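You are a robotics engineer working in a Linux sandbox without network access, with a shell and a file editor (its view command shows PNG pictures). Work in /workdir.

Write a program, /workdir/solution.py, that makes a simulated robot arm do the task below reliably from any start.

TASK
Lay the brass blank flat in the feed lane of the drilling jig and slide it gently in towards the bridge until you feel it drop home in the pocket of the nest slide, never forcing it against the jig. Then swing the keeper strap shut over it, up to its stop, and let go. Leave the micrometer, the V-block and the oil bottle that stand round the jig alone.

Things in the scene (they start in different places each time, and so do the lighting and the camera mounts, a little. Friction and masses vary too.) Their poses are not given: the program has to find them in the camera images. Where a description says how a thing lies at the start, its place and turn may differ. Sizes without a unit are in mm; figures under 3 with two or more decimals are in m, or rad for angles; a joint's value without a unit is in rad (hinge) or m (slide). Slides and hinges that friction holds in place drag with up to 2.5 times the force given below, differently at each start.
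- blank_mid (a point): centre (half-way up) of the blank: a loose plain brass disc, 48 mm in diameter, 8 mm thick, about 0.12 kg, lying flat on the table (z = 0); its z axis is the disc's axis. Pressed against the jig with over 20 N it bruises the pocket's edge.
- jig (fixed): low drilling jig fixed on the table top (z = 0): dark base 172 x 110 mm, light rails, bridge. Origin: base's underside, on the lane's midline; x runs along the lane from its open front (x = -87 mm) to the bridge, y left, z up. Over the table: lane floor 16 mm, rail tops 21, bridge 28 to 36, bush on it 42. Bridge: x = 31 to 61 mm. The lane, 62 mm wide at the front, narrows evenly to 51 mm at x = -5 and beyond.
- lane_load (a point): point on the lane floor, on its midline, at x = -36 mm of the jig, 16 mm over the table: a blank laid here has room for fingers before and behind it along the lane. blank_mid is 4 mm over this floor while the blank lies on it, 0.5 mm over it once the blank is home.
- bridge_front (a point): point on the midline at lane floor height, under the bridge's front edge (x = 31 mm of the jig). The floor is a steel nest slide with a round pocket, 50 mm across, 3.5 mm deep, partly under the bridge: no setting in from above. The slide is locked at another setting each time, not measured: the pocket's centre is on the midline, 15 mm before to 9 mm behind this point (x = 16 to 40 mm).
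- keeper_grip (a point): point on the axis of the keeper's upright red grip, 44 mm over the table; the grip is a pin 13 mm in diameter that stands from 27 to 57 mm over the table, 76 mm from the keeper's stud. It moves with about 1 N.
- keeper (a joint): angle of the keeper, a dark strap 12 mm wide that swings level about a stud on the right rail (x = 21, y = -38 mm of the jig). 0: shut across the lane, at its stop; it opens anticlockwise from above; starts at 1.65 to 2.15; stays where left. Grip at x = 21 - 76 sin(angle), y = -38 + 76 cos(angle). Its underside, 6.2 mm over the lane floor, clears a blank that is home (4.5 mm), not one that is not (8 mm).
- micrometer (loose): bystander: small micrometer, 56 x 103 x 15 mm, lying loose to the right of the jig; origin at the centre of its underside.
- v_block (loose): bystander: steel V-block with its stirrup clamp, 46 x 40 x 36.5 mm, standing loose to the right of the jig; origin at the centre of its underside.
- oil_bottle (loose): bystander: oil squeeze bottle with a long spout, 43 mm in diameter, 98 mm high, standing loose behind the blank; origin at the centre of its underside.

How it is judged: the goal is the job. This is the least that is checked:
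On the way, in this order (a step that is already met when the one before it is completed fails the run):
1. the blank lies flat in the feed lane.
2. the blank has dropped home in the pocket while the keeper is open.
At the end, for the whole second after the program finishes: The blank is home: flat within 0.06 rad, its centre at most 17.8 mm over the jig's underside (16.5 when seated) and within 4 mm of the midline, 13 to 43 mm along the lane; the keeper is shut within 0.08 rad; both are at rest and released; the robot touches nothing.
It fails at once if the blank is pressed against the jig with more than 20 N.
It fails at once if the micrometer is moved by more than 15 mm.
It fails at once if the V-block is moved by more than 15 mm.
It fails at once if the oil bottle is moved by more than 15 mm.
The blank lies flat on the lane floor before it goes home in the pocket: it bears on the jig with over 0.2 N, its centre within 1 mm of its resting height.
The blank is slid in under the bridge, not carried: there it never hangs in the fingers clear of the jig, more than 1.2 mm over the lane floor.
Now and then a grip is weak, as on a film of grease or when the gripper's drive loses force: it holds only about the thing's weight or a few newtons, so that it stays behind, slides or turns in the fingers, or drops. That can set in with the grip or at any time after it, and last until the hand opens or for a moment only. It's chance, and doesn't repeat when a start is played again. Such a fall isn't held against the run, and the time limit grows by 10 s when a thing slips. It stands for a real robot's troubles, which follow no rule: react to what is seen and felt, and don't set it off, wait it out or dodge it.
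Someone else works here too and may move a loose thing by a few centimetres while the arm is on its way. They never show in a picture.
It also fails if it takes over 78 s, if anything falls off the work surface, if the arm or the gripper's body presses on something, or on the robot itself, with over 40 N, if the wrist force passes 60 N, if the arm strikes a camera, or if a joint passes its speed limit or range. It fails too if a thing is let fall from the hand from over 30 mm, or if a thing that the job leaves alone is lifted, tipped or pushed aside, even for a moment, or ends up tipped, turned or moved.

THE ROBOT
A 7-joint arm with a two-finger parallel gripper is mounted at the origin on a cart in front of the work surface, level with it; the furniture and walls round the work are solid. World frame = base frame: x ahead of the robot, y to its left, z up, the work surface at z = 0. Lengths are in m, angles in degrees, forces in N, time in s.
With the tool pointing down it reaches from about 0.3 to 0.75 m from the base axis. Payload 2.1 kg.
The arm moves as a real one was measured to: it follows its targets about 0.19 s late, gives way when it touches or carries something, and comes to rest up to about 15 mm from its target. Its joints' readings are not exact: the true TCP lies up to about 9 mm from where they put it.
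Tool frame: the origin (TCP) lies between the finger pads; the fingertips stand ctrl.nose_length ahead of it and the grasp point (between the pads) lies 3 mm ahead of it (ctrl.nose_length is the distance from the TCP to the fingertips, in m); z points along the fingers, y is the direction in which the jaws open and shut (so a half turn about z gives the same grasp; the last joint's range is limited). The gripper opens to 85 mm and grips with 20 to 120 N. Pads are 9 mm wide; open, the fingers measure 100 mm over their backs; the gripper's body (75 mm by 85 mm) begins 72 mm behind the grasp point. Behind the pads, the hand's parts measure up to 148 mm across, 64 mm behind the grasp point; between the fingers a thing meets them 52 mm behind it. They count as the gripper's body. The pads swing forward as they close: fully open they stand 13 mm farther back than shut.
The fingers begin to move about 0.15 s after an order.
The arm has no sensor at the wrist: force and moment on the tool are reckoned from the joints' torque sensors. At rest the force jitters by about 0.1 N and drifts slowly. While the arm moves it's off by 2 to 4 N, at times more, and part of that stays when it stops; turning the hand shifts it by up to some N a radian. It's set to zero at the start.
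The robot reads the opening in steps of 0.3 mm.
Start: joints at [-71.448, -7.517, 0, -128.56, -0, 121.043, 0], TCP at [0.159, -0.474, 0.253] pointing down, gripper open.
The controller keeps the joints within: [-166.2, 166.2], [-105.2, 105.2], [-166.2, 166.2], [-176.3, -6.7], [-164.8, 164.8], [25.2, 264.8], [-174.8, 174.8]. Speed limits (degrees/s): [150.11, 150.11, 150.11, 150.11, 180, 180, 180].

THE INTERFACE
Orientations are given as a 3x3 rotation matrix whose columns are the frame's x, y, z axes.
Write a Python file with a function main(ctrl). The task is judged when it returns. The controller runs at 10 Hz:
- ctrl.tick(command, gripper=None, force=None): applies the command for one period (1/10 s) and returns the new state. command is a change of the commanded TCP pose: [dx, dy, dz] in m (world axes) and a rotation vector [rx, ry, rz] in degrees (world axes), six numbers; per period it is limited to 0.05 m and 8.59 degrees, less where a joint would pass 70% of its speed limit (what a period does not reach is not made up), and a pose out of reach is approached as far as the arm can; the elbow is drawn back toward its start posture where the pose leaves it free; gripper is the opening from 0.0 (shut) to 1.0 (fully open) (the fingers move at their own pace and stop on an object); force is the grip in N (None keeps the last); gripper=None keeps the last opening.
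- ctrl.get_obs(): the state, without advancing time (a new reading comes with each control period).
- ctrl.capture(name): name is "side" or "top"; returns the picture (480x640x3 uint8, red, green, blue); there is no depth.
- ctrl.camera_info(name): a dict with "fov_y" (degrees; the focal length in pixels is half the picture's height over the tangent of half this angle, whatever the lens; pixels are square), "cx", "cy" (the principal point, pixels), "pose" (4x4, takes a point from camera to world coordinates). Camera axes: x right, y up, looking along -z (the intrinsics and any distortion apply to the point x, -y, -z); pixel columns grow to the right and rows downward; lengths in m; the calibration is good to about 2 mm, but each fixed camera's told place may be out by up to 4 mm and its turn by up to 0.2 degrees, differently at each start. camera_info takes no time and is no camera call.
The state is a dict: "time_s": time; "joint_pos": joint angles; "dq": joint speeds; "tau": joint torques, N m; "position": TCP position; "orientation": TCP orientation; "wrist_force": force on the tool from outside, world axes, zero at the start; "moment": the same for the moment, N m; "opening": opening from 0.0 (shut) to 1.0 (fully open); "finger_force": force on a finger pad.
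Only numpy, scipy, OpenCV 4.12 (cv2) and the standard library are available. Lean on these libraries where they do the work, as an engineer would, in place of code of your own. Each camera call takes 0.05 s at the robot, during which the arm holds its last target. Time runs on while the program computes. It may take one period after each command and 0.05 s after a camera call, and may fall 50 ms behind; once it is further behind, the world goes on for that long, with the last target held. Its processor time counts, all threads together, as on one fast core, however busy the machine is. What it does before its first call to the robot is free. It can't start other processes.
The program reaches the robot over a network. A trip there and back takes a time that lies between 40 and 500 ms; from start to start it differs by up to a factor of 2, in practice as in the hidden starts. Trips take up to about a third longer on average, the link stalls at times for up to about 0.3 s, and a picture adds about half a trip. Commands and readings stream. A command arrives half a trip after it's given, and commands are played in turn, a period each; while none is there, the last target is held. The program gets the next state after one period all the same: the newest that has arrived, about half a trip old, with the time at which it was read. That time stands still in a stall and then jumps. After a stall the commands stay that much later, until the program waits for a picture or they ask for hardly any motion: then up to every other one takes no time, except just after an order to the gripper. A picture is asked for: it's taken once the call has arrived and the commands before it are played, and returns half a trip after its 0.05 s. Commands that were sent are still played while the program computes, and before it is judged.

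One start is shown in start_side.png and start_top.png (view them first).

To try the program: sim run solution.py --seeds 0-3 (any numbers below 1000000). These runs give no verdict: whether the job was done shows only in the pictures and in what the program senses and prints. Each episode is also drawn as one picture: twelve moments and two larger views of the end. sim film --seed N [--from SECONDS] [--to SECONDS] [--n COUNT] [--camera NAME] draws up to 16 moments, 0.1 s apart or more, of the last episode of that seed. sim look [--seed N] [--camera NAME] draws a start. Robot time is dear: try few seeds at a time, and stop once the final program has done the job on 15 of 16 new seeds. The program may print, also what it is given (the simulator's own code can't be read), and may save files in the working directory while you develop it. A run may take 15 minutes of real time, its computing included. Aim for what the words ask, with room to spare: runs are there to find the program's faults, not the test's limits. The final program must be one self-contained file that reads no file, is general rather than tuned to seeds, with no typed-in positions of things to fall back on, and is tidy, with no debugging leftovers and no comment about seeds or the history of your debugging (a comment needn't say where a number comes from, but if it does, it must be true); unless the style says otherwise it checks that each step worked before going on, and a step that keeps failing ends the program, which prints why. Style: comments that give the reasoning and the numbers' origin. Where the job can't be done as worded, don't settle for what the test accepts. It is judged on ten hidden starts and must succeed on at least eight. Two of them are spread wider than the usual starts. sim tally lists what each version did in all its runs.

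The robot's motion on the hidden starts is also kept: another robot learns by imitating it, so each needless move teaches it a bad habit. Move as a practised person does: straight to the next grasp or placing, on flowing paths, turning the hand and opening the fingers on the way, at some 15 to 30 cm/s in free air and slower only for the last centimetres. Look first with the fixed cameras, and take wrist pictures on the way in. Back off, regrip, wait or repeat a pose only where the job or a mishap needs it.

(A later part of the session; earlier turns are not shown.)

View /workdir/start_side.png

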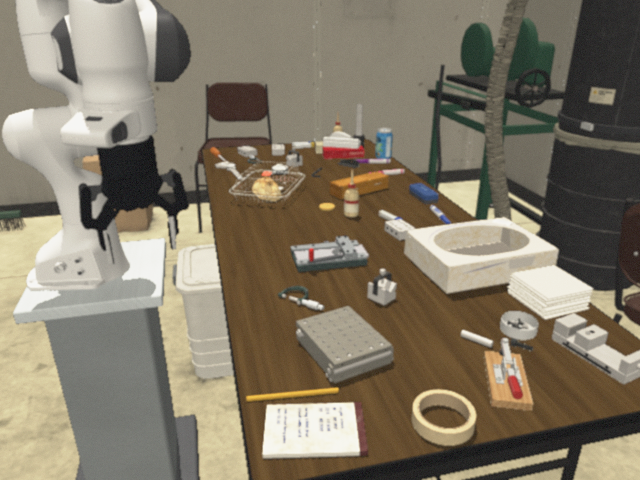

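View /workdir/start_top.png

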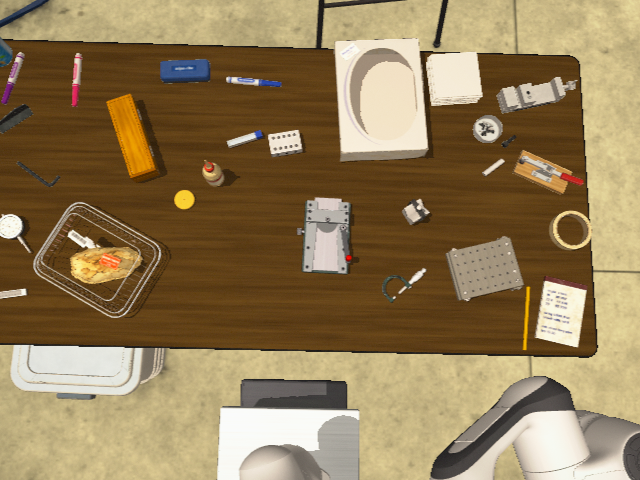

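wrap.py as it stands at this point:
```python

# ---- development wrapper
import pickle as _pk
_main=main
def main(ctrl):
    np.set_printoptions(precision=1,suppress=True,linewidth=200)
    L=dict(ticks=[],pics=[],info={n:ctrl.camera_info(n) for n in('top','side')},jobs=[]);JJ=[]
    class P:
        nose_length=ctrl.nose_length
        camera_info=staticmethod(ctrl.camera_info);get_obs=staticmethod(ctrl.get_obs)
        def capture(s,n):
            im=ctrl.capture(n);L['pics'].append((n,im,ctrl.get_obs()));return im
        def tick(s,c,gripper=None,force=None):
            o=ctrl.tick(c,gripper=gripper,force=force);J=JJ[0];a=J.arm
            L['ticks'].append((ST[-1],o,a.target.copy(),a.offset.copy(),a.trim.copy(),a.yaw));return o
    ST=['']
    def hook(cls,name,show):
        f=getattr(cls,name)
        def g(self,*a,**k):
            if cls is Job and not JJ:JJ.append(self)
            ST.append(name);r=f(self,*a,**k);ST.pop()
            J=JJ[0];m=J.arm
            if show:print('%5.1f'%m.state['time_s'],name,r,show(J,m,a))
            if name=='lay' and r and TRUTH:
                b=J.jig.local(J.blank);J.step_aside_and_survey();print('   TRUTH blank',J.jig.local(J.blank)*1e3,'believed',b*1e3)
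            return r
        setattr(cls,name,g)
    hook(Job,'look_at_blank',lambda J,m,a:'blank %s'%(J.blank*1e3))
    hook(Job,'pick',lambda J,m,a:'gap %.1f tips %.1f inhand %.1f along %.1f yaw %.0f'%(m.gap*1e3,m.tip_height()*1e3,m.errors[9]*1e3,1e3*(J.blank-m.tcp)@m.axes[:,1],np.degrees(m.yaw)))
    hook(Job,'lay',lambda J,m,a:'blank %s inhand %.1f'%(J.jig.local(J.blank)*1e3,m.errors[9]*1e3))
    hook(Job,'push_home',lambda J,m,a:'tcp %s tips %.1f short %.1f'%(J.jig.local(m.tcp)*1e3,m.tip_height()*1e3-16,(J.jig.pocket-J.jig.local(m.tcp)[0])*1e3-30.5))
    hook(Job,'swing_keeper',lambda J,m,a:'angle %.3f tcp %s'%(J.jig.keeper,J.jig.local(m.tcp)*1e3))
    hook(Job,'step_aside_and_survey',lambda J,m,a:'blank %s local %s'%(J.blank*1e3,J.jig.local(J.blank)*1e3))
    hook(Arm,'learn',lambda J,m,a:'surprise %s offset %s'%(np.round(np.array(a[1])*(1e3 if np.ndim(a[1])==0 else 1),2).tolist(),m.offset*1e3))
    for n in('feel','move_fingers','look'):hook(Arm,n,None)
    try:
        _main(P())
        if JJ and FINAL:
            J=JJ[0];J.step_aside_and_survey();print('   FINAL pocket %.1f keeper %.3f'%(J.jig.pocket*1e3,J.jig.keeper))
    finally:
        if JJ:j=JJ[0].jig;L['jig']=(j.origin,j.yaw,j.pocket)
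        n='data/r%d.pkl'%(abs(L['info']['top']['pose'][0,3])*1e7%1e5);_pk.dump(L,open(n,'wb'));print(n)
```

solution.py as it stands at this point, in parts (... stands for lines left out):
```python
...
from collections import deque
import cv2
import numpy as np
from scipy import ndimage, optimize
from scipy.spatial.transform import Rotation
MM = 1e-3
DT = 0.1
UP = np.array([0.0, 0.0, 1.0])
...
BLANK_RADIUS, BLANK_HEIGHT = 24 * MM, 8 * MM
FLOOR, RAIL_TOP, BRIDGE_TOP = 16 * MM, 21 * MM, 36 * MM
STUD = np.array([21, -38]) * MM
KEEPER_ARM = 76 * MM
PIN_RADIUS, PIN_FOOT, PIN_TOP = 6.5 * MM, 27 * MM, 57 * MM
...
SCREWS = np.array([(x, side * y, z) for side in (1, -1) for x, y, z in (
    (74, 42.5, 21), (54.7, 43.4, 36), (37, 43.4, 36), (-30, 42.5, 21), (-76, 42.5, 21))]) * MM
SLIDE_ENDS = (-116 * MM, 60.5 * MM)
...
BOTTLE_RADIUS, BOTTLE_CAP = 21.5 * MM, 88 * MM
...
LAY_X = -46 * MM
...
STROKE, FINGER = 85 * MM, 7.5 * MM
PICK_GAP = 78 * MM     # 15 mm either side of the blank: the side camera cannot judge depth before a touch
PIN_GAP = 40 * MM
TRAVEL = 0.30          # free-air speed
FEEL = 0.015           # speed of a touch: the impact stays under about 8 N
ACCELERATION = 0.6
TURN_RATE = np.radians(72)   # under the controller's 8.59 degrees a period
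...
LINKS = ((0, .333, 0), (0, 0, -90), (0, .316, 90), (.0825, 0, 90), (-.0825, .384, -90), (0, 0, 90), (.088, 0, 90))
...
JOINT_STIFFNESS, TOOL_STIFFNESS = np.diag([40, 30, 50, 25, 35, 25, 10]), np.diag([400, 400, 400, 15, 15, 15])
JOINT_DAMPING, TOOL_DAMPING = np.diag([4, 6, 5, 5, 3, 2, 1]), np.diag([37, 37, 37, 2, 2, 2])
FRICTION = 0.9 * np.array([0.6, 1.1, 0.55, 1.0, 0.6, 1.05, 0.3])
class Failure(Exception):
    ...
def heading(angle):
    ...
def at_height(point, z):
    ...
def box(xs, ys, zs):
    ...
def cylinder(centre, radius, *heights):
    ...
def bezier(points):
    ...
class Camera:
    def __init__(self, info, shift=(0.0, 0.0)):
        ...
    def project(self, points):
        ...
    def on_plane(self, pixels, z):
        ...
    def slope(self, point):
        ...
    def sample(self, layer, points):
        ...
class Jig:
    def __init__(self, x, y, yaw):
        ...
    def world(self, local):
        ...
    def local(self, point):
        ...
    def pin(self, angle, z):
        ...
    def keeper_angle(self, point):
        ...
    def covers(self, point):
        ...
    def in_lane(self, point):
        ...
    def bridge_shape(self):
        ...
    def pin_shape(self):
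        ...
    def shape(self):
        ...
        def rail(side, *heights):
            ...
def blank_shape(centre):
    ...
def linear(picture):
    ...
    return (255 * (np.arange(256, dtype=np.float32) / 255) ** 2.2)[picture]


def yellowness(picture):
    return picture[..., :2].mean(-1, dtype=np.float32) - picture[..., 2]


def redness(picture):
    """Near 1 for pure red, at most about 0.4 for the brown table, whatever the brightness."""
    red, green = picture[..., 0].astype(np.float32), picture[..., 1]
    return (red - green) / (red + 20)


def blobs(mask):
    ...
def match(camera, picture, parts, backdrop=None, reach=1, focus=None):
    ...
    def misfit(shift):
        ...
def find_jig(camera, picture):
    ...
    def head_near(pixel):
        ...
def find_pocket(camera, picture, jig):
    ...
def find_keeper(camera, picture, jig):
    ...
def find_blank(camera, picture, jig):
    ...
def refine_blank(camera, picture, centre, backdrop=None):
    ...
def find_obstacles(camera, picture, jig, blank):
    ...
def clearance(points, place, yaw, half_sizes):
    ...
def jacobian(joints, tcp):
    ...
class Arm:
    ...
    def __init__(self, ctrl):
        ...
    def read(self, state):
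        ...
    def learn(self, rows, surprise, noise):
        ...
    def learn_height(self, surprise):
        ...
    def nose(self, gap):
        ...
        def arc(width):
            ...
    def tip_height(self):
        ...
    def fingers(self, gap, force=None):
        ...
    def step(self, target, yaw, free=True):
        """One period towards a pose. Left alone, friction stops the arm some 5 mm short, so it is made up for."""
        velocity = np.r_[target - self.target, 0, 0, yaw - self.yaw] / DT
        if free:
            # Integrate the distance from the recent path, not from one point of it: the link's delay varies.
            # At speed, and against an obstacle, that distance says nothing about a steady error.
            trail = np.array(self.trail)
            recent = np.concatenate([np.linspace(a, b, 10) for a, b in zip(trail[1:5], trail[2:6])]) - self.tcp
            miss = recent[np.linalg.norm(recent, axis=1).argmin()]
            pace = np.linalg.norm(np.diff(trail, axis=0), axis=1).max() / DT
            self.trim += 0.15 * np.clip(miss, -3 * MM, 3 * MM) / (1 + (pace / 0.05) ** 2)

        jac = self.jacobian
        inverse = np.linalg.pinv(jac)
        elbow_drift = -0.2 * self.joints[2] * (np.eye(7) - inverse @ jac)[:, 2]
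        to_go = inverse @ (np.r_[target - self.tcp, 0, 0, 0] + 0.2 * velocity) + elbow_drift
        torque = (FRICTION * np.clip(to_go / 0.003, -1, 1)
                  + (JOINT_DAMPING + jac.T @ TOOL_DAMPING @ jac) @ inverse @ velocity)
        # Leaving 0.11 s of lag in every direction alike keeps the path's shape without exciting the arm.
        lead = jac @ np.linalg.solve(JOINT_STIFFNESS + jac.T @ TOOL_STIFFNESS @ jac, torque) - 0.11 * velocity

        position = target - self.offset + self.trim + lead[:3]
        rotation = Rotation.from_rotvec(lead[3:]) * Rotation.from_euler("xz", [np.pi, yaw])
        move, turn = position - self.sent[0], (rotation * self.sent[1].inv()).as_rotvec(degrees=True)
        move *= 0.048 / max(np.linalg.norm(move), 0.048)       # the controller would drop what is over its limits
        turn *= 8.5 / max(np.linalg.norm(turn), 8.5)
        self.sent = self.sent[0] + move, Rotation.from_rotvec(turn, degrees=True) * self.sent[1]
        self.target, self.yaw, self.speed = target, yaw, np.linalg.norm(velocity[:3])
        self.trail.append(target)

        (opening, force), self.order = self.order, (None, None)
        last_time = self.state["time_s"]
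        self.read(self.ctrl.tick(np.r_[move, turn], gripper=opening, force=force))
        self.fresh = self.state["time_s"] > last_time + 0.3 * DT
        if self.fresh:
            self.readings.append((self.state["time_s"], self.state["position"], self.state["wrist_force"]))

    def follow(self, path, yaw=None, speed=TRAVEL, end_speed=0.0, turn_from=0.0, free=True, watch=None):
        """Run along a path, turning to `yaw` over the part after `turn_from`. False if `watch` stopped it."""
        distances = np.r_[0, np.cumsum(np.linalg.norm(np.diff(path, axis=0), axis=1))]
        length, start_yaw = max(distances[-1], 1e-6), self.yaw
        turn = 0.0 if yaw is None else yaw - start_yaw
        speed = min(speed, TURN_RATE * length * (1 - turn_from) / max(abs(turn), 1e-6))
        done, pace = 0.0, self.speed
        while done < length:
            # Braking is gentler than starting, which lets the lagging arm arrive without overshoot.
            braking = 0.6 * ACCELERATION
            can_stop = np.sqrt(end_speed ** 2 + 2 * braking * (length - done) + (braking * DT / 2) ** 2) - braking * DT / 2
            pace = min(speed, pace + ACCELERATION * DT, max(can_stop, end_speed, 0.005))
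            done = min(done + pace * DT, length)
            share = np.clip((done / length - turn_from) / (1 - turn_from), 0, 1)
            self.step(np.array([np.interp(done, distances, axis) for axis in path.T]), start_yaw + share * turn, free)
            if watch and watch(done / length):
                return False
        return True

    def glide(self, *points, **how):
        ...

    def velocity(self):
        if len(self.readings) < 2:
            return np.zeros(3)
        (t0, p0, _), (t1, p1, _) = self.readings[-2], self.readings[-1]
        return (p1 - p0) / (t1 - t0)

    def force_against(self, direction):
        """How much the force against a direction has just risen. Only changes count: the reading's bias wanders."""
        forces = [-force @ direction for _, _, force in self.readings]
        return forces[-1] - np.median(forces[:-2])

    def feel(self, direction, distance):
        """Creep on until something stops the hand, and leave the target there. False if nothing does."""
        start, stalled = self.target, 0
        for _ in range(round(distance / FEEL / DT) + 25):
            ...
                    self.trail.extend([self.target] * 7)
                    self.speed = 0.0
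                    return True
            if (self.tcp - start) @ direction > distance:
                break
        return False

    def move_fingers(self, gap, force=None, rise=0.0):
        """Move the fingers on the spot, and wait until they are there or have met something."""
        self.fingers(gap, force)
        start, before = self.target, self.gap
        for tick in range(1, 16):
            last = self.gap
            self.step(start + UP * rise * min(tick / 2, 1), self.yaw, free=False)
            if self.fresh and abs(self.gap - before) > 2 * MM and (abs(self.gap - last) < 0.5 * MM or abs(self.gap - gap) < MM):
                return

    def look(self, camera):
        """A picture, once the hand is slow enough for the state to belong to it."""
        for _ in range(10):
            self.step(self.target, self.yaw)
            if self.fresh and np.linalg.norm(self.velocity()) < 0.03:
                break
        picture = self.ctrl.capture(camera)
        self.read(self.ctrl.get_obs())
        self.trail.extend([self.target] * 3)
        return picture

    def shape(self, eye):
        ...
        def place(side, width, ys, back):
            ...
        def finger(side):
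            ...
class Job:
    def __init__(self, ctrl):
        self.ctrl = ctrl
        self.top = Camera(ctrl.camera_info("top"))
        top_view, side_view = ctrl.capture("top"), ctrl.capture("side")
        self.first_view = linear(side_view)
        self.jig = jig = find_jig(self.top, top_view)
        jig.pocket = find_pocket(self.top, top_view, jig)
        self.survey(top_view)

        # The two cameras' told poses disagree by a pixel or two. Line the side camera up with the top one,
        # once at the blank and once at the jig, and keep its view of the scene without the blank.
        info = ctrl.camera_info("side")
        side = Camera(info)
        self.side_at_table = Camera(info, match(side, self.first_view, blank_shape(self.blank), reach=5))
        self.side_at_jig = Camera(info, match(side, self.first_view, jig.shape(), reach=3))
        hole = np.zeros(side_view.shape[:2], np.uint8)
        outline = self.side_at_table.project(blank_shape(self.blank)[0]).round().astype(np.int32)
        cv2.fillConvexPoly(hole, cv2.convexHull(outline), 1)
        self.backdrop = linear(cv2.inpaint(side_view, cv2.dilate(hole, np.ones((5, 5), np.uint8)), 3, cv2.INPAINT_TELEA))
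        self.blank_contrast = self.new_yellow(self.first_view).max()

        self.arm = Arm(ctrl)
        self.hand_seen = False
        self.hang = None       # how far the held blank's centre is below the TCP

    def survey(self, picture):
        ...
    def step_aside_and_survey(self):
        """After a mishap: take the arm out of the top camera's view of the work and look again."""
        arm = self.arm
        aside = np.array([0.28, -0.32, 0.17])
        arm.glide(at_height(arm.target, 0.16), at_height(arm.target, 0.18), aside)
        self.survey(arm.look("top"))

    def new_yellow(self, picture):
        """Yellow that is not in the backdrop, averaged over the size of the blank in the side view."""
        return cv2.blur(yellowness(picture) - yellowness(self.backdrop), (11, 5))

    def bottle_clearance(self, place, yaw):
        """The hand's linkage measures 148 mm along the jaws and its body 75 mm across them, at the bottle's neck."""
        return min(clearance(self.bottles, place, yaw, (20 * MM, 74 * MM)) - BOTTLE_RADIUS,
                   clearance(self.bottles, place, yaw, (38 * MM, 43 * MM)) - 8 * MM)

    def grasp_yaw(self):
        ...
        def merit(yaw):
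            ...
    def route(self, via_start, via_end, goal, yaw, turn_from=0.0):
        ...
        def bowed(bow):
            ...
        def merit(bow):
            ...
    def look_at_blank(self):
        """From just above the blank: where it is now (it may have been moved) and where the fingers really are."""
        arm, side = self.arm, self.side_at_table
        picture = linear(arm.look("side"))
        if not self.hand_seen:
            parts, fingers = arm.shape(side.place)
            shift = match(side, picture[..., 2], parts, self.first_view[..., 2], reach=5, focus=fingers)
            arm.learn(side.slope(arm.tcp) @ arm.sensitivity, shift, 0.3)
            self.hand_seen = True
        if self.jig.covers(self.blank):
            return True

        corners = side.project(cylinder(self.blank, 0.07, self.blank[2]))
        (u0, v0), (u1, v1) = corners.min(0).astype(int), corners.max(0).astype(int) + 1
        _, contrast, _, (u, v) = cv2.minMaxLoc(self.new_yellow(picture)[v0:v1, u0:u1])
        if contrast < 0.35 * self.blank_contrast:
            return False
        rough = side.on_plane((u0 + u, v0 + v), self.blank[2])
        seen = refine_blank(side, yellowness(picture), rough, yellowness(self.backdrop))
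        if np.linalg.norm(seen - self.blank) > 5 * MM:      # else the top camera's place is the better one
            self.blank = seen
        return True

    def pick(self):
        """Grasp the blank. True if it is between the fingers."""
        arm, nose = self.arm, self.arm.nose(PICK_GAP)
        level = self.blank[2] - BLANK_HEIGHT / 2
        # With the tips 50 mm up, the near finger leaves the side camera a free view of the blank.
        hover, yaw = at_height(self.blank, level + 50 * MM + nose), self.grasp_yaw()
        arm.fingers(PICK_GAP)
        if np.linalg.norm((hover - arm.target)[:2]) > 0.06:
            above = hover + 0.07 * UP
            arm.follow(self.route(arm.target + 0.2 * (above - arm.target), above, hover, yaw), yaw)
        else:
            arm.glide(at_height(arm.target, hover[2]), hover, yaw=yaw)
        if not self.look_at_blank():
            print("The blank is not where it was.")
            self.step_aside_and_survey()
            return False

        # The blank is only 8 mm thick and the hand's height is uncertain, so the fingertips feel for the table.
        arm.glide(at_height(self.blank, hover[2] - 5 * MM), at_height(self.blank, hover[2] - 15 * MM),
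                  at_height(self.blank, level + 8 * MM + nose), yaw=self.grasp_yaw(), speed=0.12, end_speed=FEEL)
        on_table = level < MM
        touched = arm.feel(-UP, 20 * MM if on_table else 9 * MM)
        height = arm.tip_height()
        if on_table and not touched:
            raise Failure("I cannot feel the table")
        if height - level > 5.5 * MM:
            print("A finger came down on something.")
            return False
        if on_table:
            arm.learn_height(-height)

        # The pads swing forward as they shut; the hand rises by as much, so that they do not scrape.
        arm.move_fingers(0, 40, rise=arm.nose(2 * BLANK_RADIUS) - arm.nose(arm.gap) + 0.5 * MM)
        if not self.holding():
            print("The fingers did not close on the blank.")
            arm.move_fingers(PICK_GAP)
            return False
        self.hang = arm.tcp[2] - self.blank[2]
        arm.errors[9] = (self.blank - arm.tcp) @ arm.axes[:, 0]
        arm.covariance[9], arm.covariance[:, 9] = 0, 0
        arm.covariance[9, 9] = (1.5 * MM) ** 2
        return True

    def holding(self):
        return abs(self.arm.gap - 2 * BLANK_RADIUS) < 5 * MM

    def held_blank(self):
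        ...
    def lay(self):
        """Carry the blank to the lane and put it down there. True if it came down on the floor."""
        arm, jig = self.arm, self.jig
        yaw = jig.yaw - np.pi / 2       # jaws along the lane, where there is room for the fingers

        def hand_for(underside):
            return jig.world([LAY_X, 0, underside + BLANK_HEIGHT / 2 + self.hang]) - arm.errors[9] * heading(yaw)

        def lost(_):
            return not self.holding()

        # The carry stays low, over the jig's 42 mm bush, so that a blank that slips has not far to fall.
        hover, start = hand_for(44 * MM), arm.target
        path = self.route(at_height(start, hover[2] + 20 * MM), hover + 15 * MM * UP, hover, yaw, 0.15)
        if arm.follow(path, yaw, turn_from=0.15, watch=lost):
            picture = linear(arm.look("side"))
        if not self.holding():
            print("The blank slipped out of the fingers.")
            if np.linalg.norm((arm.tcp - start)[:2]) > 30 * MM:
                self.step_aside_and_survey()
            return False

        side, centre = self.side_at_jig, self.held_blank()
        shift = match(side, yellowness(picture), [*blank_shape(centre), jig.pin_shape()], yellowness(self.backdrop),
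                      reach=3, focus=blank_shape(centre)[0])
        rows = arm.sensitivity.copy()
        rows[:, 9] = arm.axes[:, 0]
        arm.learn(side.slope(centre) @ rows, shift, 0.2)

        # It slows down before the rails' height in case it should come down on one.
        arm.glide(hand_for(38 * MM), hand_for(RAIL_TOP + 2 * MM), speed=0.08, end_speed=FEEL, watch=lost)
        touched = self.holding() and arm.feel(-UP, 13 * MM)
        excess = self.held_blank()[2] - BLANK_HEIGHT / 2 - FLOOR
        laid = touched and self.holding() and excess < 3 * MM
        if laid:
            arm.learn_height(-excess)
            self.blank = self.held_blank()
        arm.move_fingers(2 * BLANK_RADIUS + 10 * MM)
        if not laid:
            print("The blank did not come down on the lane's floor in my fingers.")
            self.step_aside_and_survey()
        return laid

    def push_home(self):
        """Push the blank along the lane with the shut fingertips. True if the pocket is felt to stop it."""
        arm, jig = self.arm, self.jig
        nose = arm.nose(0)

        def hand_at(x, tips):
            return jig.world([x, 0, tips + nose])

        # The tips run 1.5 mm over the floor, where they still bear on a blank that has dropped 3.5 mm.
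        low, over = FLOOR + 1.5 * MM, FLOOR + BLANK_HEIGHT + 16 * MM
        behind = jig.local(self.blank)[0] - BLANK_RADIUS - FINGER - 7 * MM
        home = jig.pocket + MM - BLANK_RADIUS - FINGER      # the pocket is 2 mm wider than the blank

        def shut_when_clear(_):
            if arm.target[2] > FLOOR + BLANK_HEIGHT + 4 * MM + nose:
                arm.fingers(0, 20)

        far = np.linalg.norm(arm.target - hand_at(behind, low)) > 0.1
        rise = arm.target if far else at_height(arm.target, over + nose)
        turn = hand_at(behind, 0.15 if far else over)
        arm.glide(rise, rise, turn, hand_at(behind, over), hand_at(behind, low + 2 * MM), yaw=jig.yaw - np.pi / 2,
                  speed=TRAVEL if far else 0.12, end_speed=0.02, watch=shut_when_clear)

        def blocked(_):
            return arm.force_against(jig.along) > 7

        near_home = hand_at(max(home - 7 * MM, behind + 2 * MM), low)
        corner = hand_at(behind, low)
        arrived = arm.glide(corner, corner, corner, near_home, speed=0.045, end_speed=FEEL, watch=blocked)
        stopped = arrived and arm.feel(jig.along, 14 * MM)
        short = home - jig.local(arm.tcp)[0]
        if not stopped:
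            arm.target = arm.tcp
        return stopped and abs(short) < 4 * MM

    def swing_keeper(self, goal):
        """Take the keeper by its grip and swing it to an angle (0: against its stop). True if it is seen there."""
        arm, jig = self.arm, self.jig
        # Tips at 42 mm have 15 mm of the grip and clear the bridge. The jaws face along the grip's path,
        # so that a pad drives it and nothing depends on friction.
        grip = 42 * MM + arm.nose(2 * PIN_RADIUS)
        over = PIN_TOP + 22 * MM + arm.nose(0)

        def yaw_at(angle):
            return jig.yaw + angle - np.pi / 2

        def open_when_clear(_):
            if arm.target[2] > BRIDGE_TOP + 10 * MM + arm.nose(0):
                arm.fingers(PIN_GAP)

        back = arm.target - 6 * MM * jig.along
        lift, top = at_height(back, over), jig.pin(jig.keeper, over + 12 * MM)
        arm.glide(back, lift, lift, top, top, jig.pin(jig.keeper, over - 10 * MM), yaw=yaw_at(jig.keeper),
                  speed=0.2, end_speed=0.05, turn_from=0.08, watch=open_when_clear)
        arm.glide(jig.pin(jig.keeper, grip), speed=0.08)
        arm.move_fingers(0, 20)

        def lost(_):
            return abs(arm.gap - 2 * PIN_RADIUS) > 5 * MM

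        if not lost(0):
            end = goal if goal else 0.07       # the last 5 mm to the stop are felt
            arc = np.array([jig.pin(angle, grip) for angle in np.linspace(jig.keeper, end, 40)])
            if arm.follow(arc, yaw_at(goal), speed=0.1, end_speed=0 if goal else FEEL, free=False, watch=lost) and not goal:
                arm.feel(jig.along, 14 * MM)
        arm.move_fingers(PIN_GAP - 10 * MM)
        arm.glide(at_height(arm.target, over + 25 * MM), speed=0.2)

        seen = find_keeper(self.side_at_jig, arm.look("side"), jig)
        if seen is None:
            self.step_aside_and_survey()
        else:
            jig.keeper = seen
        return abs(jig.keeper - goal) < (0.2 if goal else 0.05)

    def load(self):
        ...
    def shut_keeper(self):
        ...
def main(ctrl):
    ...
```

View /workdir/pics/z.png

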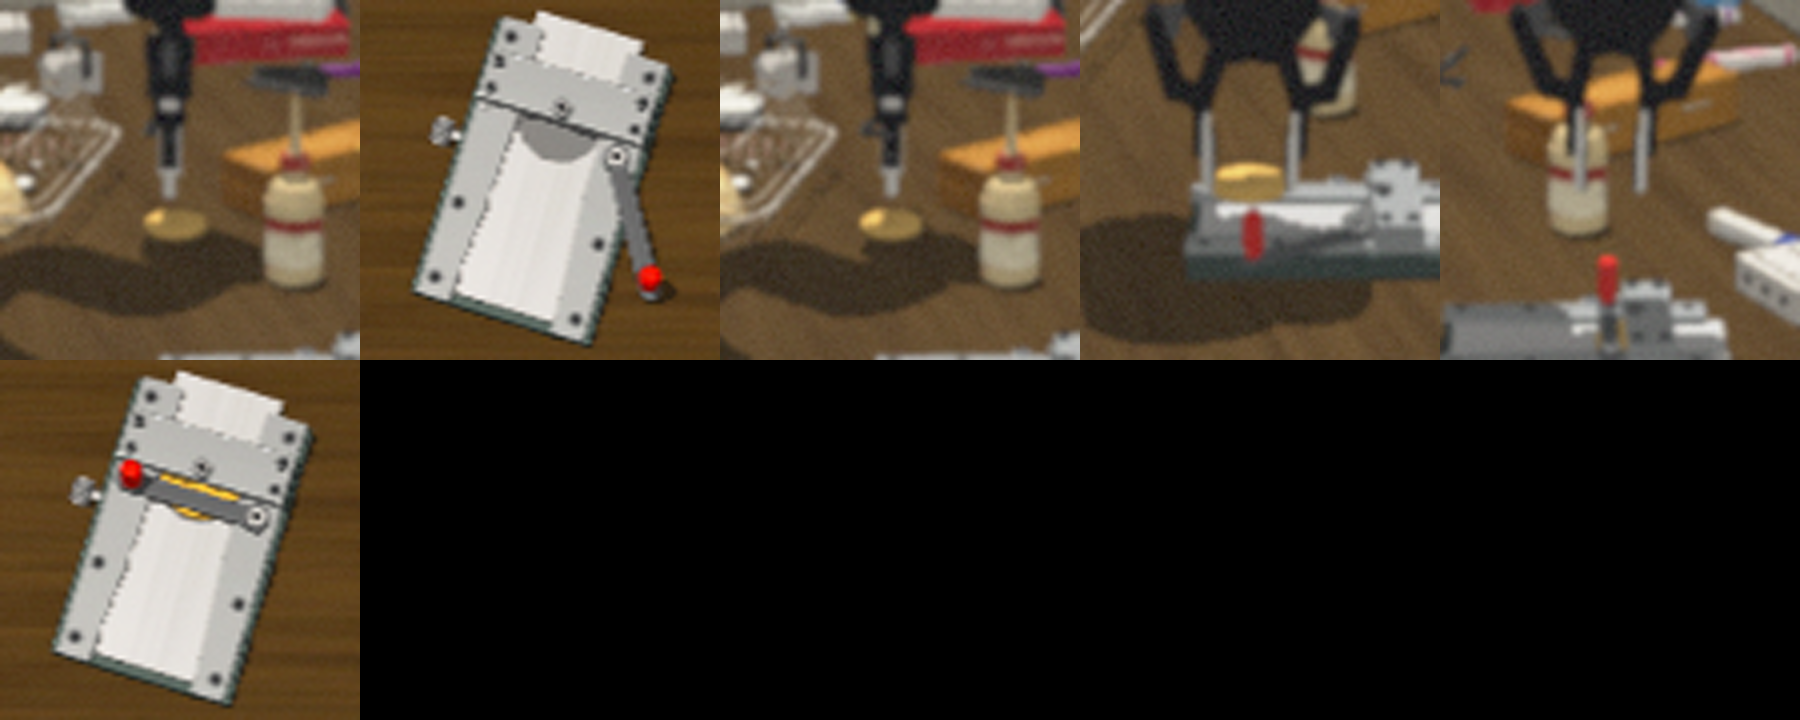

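```bash
cd /workdir; python3 - <<'E'
s=open('solution.py').read()
def rep(a,b,n=1):
    global s
    assert s.count(a)>=1,a
    s=s.replace(a,b)
rep('''def redness(picture):''','''def brassiness(picture):
    """1 on the blank and 0 on table, jig and hand. It saturates, so that the hand's shadow on the blank hardly shows."""
    return np.clip((picture[..., 1].astype(np.float32) - picture[..., 2] - 25) / 25, 0, 1)


def redness(picture):''')
rep('''        # Leaving 0.11 s of lag''','''        # Leaving 0.14 s of lag''');rep("- 0.11 * velocity","- 0.14 * velocity")
rep('''            # Braking is gentler than starting, which lets the lagging arm arrive without overshoot.
            braking = 0.6 * ACCELERATION
            can_stop = np.sqrt(end_speed ** 2 + 2 * braking * (length - done) + (braking * DT / 2) ** 2) - braking * DT / 2
            pace = min(speed, pace + ACCELERATION * DT, max(can_stop, end_speed, 0.005))
''','''            # The braking fades out over the last centimetres: after a hard stop the arm swings 5 mm too far.
            left = length - done
            can_stop = min(np.sqrt(ACCELERATION * left), left / 0.36) + max(end_speed, 0.012)
            pace = min(speed, pace + ACCELERATION * DT, can_stop)
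''')
a=s.index("    def feel(");b=s.index("    def move_fingers")
s=s[:a]+'''    def feel(self, direction, distance, free=True):
        """Creep on until something stops the hand, and leave the target there. False if nothing does."""
        start, stalled, unloaded = self.target, 0, 0.0
        for _ in range(round(distance / FEEL / DT) + 30):
            # While the link stalls I would be pressing on blind, so I wait for it.
            self.step(self.target + direction * FEEL * DT * self.fresh, self.yaw, free and not stalled)
            if not self.fresh:
                continue
            if not stalled:
                unloaded = self.usual_force(direction)
            stalled = stalled + 1 if self.velocity() @ direction < 0.4 * FEEL else 0
            force, behind = -self.state["wrist_force"] @ direction - unloaded, (self.target - self.tcp) @ direction
            # In motion the force reading is off by several N, so a small rise only counts if the hand has stopped.
            if force > 8 or (stalled and force > 3.5) or (stalled >= 3 and force > 2 and behind > 7 * MM) or stalled >= 9:
                self.rest_at(self.target - behind * direction)
                return True
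            if (self.tcp - start) @ direction > distance:
                break
        return False

    def rest_at(self, target):
        self.target, self.speed = target, 0.0
        self.trail.extend([target] * self.trail.maxlen)

    def settle(self, tolerance, pace):
        """Let the lagging arm catch up with its target, for a second at most."""
        for _ in range(10):
            self.step(self.target, self.yaw)
            if self.fresh and np.linalg.norm(self.target - self.tcp) < tolerance and np.linalg.norm(self.velocity()) < pace:
                return

'''+s[b:]
rep('''    def force_against(self, direction):
        """How much the force against a direction has just risen. Only changes count: the reading's bias wanders."""
        forces = [-force @ direction for _, _, force in self.readings]
        return forces[-1] - np.median(forces[:-2])''','''    def usual_force(self, direction):
        """The force against a direction over the last second. Only changes count: the reading's bias wanders."""
        return np.median([-force @ direction for _, _, force in self.readings][:-2])''')
rep("return arm.force_against(jig.along) > 7","return -arm.state[\"wrist_force\"] @ jig.along - arm.usual_force(jig.along) > 7")
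rep('''        for _ in range(10):
            self.step(self.target, self.yaw)
            if self.fresh and np.linalg.norm(self.velocity()) < 0.03:
                break
        picture = self.ctrl.capture(camera)
        self.read(self.ctrl.get_obs())
        self.trail.extend([self.target] * 3)
''','''        self.settle(10 * MM, 0.025)
        picture = self.ctrl.capture(camera)
        self.read(self.ctrl.get_obs())
        self.rest_at(self.target)
''')
rep("self.backdrop = linear(cv2.inpaint(side_view, cv2.dilate(hole, np.ones((5, 5), np.uint8)), 3, cv2.INPAINT_TELEA))\n        self.blank_contrast = self.new_yellow(self.first_view).max()","self.backdrop = cv2.inpaint(side_view, cv2.dilate(hole, np.ones((5, 5), np.uint8)), 3, cv2.INPAINT_TELEA)")
a=s.index("    def new_yellow");b=s.index("    def bottle_clearance");s=s[:a]+s[b:]
rep('picture = linear(arm.look("side"))','picture = arm.look("side")')
rep("match(side, picture[..., 2], parts","match(side, linear(picture[..., 2]), parts")
rep('''        _, contrast, _, (u, v) = cv2.minMaxLoc(self.new_yellow(picture)[v0:v1, u0:u1])
        if contrast < 0.35 * self.blank_contrast:
            return False
        rough = side.on_plane((u0 + u, v0 + v), self.blank[2])
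        seen = refine_blank(side, yellowness(picture), rough, yellowness(self.backdrop))
        if np.linalg.norm(seen - self.blank) > 5 * MM: ''','''        brass, before = brassiness(picture), brassiness(self.backdrop)
        _, filled, _, (u, v) = cv2.minMaxLoc(cv2.blur(brass - before, (13, 7))[v0:v1, u0:u1])
        if filled < 0.25:
            return False
        seen = refine_blank(side, brass, side.on_plane((u0 + u, v0 + v), self.blank[2]), before)
        if np.linalg.norm(side.project(seen) - side.project(self.blank)) > 1.2: ''')
rep("match(side, yellowness(picture), [*blank_shape(centre), jig.pin_shape()], yellowness(self.backdrop),\n                      reach=3, focus=blank_shape(centre)[0])","match(side, brassiness(picture), blank_shape(centre)[:1], brassiness(self.backdrop), reach=3)")
rep("arm.nose(arm.gap) + 0.5 * MM)","arm.nose(arm.gap) - 0.5 * MM)")
rep("return abs(self.arm.gap - 2 * BLANK_RADIUS) < 5 * MM",'"""Squeezed, the fingers read some 3 mm less than the blank measures."""\n        return abs(self.arm.gap - (2 * BLANK_RADIUS - 3 * MM)) < 5 * MM')
rep("        if not stopped:\n            arm.target = arm.tcp","        if not stopped:\n            arm.rest_at(arm.tcp)")
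rep('''        arm.glide(jig.pin(jig.keeper, grip), speed=0.08)
''','''        arm.glide(jig.pin(jig.keeper, grip), speed=0.1)
        arm.settle(3 * MM, 0.025)
''')
rep("jig.pin(jig.keeper, over - 10 * MM), yaw=yaw_at(jig.keeper),\n                  speed=0.2, end_speed=0.05","jig.pin(jig.keeper, over - 8 * MM), yaw=yaw_at(jig.keeper),\n                  speed=0.2, end_speed=0.05")
rep("arc = np.array([jig.pin(angle, grip) for angle in np.linspace(jig.keeper, end, 40)])","arc = np.array([jig.pin(angle, arm.tcp[2]) for angle in np.linspace(jig.keeper, end, 40)])")
rep("arm.feel(jig.along, 14 * MM)\n        arm.move_fingers(PIN_GAP","arm.feel(jig.along, 14 * MM, free=False)\n        arm.move_fingers(PIN_GAP")
rep("arm.glide(at_height(arm.target, over + 25 * MM), speed=0.2)","arm.glide(at_height(arm.target, over + 10 * MM), speed=0.2)")
open('solution.py','w').write(s)
s=open('wrap.py').read()
s=s.replace("J=JJ[0];J.step_aside_and_survey();print('   FINAL pocket %.1f keeper %.3f'%(J.jig.pocket*1e3,J.jig.keeper))","J=JJ[0];J.arm.glide(np.array([.28,-.32,.17]));print('   FINAL pocket %.1f keeper %.3f'%(J.jig.pocket*1e3,find_keeper(J.top,J.arm.look('top'),J.jig)))")
s=s.replace("            if name=='lay' and r and TRUTH:","            L['jobs'].append((name,m.state['time_s'],dict(errors=m.errors.copy(),hang=J.hang,blank=J.blank.copy(),keeper=J.jig.keeper,args=a))) if show else 0\n            if name=='lay' and r and TRUTH:").replace("('feel','move_fingers','look')","('feel','move_fingers','look','settle')")
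open('wrap.py','w').write(s)
E
. mk.sh; mk 1 0; sim run dev.py --seeds 1-4
```

```text
seed 1: ran (27.59 s, 0.33 s of it while the program computed)
  peaks (forces smoothed over 0.04 s; joint_speed as a share of its limit): {'wrist_N': 12.64, 'joint_speed': 0.45}
  printed:
      4.5 learn None surprise [-4.37, -0.56] offset [-10.3   7.9  -0.5]
      4.5 look_at_blank True blank [536.4 153.4   4. ]
      6.0 learn None surprise -2.31 offset [-9.7 11.9 -2.6]
      6.6 pick True gap 44.9 tips 0.8 inhand -0.9 along 7.2 yaw -12
      9.0 learn None surprise [0.35, 0.11] offset [-6.1 12.1 -3. ]
     10.3 learn None surprise 0.08 offset [-6.3 12.1 -2.9]
     10.7 lay True blank [-46.9   1.9  20. ] inhand -0.5
     13.4 step_aside_and_survey None blank [ 501.3 -106.5   20. ] local [-48.    2.1  20. ]
       TRUTH blank [-48.    2.1  20. ] believed [-46.9   1.9  20. ]
     18.2 push_home True tcp [-4.3 -1.7 39.2] tips 1.1 short -2.7
     26.2 swing_keeper True angle 0.005 tcp [ 24.5  37.3 110.6]
    The blank is home and the keeper is shut.
    data/r93145.pkl
seed 2: ran (30.32 s, 0.33 s of it while the program computed)
  peaks (forces smoothed over 0.04 s; joint_speed as a share of its limit): {'wrist_N': 14.22, 'joint_speed': 0.47}; upsets: ['blank was moved 19 mm at 3.4 s']
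  printed:
      4.8 learn None surprise [-1.83, 0.35] offset [-5.   1.3 -1. ]
      4.8 look_at_blank True blank [468.1 216.3   4. ]
      6.5 learn None surprise -1.66 offset [-4.9  3.8 -2.5]
      7.2 pick True gap 44.6 tips 0.3 inhand -1.2 along 3.7 yaw -9
     10.2 learn None surprise [0.6, -1.82] offset [-1.2 10.6 -2.6]
     11.5 learn None surprise -0.41 offset [-1.1 11.2 -2.7]
     12.0 lay True blank [-48.   -0.   20.2] inhand -3.5
     14.7 step_aside_and_survey None blank [ 408.1 -130.5   20. ] local [-46.6  -4.2  20. ]
       TRUTH blank [-46.6  -4.2  20. ] believed [-48.   -0.   20.2]
     19.4 push_home True tcp [-0.4 -0.4 39.5] tips 1.3 short 0.4
     28.9 swing_keeper True angle 0.001 tcp [ 21.   37.2 111.7]
    The blank is home and the keeper is shut.
    data/r38332.pkl
seed 3: ran (27.81 s, 0.28 s of it while the program computed)
  peaks (forces smoothed over 0.04 s; joint_speed as a share of its limit): {'wrist_N': 14.04, 'joint_speed': 0.47}; upsets: ['blank was moved 25 mm at 2.7 s']
  printed:
      4.4 learn None surprise [-2.45, 0.71] offset [-6.8  0.1 -1.7]
      4.4 look_at_blank True blank [358.  255.4   4. ]
      6.0 learn None surprise -0.9 offset [-7.   0.9 -2.5]
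      6.6 pick True gap 44.6 tips 0.7 inhand -1.1 along 3.4 yaw -5
      9.2 learn None surprise [0.62, 0.39] offset [-5.2  1.4 -2.7]
     10.7 learn None surprise -1.5 offset [-5.1  3.2 -3.5]
     11.1 lay True blank [-45.8   2.   20.7] inhand -0.3
     13.7 step_aside_and_survey None blank [420.6 -53.1  20. ] local [-44.9  -4.9  20. ]
       TRUTH blank [-44.9  -4.9  20. ] believed [-45.8   2.   20.7]
     18.5 push_home True tcp [-10.6  -0.4  39.4] tips 1.2 short -2.4
     26.5 swing_keeper True angle 0.002 tcp [ 23.6  37.5 112.3]
    The blank is home and the keeper is shut.
    data/r93162.pkl
seed 4: ran (28.94 s, 0.21 s of it while the program computed)
  peaks (forces smoothed over 0.04 s; joint_speed as a share of its limit): {'wrist_N': 13.3, 'joint_speed': 0.44}
  printed:
      4.8 learn None surprise [-4.34, 0.25] offset [-11.2   4.5  -1.7]
      4.8 look_at_blank True blank [456.1 189.1   4. ]
      6.2 learn None surprise -0.97 offset [-11.2   6.1  -2.6]
      7.0 pick True gap 44.6 tips 0.1 inhand -1.6 along 2.1 yaw -9
      9.7 learn None surprise [-0.5, -0.21] offset [-9.8  8.6 -3.1]
     10.9 learn None surprise -0.88 offset [-9.6  9.7 -3.6]
     11.3 lay True blank [-47.4   1.5  20.3] inhand -2.0
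     14.1 step_aside_and_survey None blank [ 530.5 -100.3   20. ] local [-46.4  -1.1  20. ]
       TRUTH blank [-46.4  -1.1  20. ] believed [-47.4   1.5  20.3]
     19.1 push_home True tcp [ 1.  -0.8 39.4] tips 1.2 short -1.0
     27.6 swing_keeper True angle 0.002 tcp [ 22.8  38.2 110.8]
    The blank is home and the keeper is shut.
    data/r10945.pkl
seed 1 drawn, picture: /workdir/pics/film_18_1.png
seed 2 drawn, picture: /workdir/pics/film_18_2.png
seed 3 drawn, picture: /workdir/pics/film_18_3.png
seed 4 drawn, picture: /workdir/pics/film_18_4.png
4 run
```

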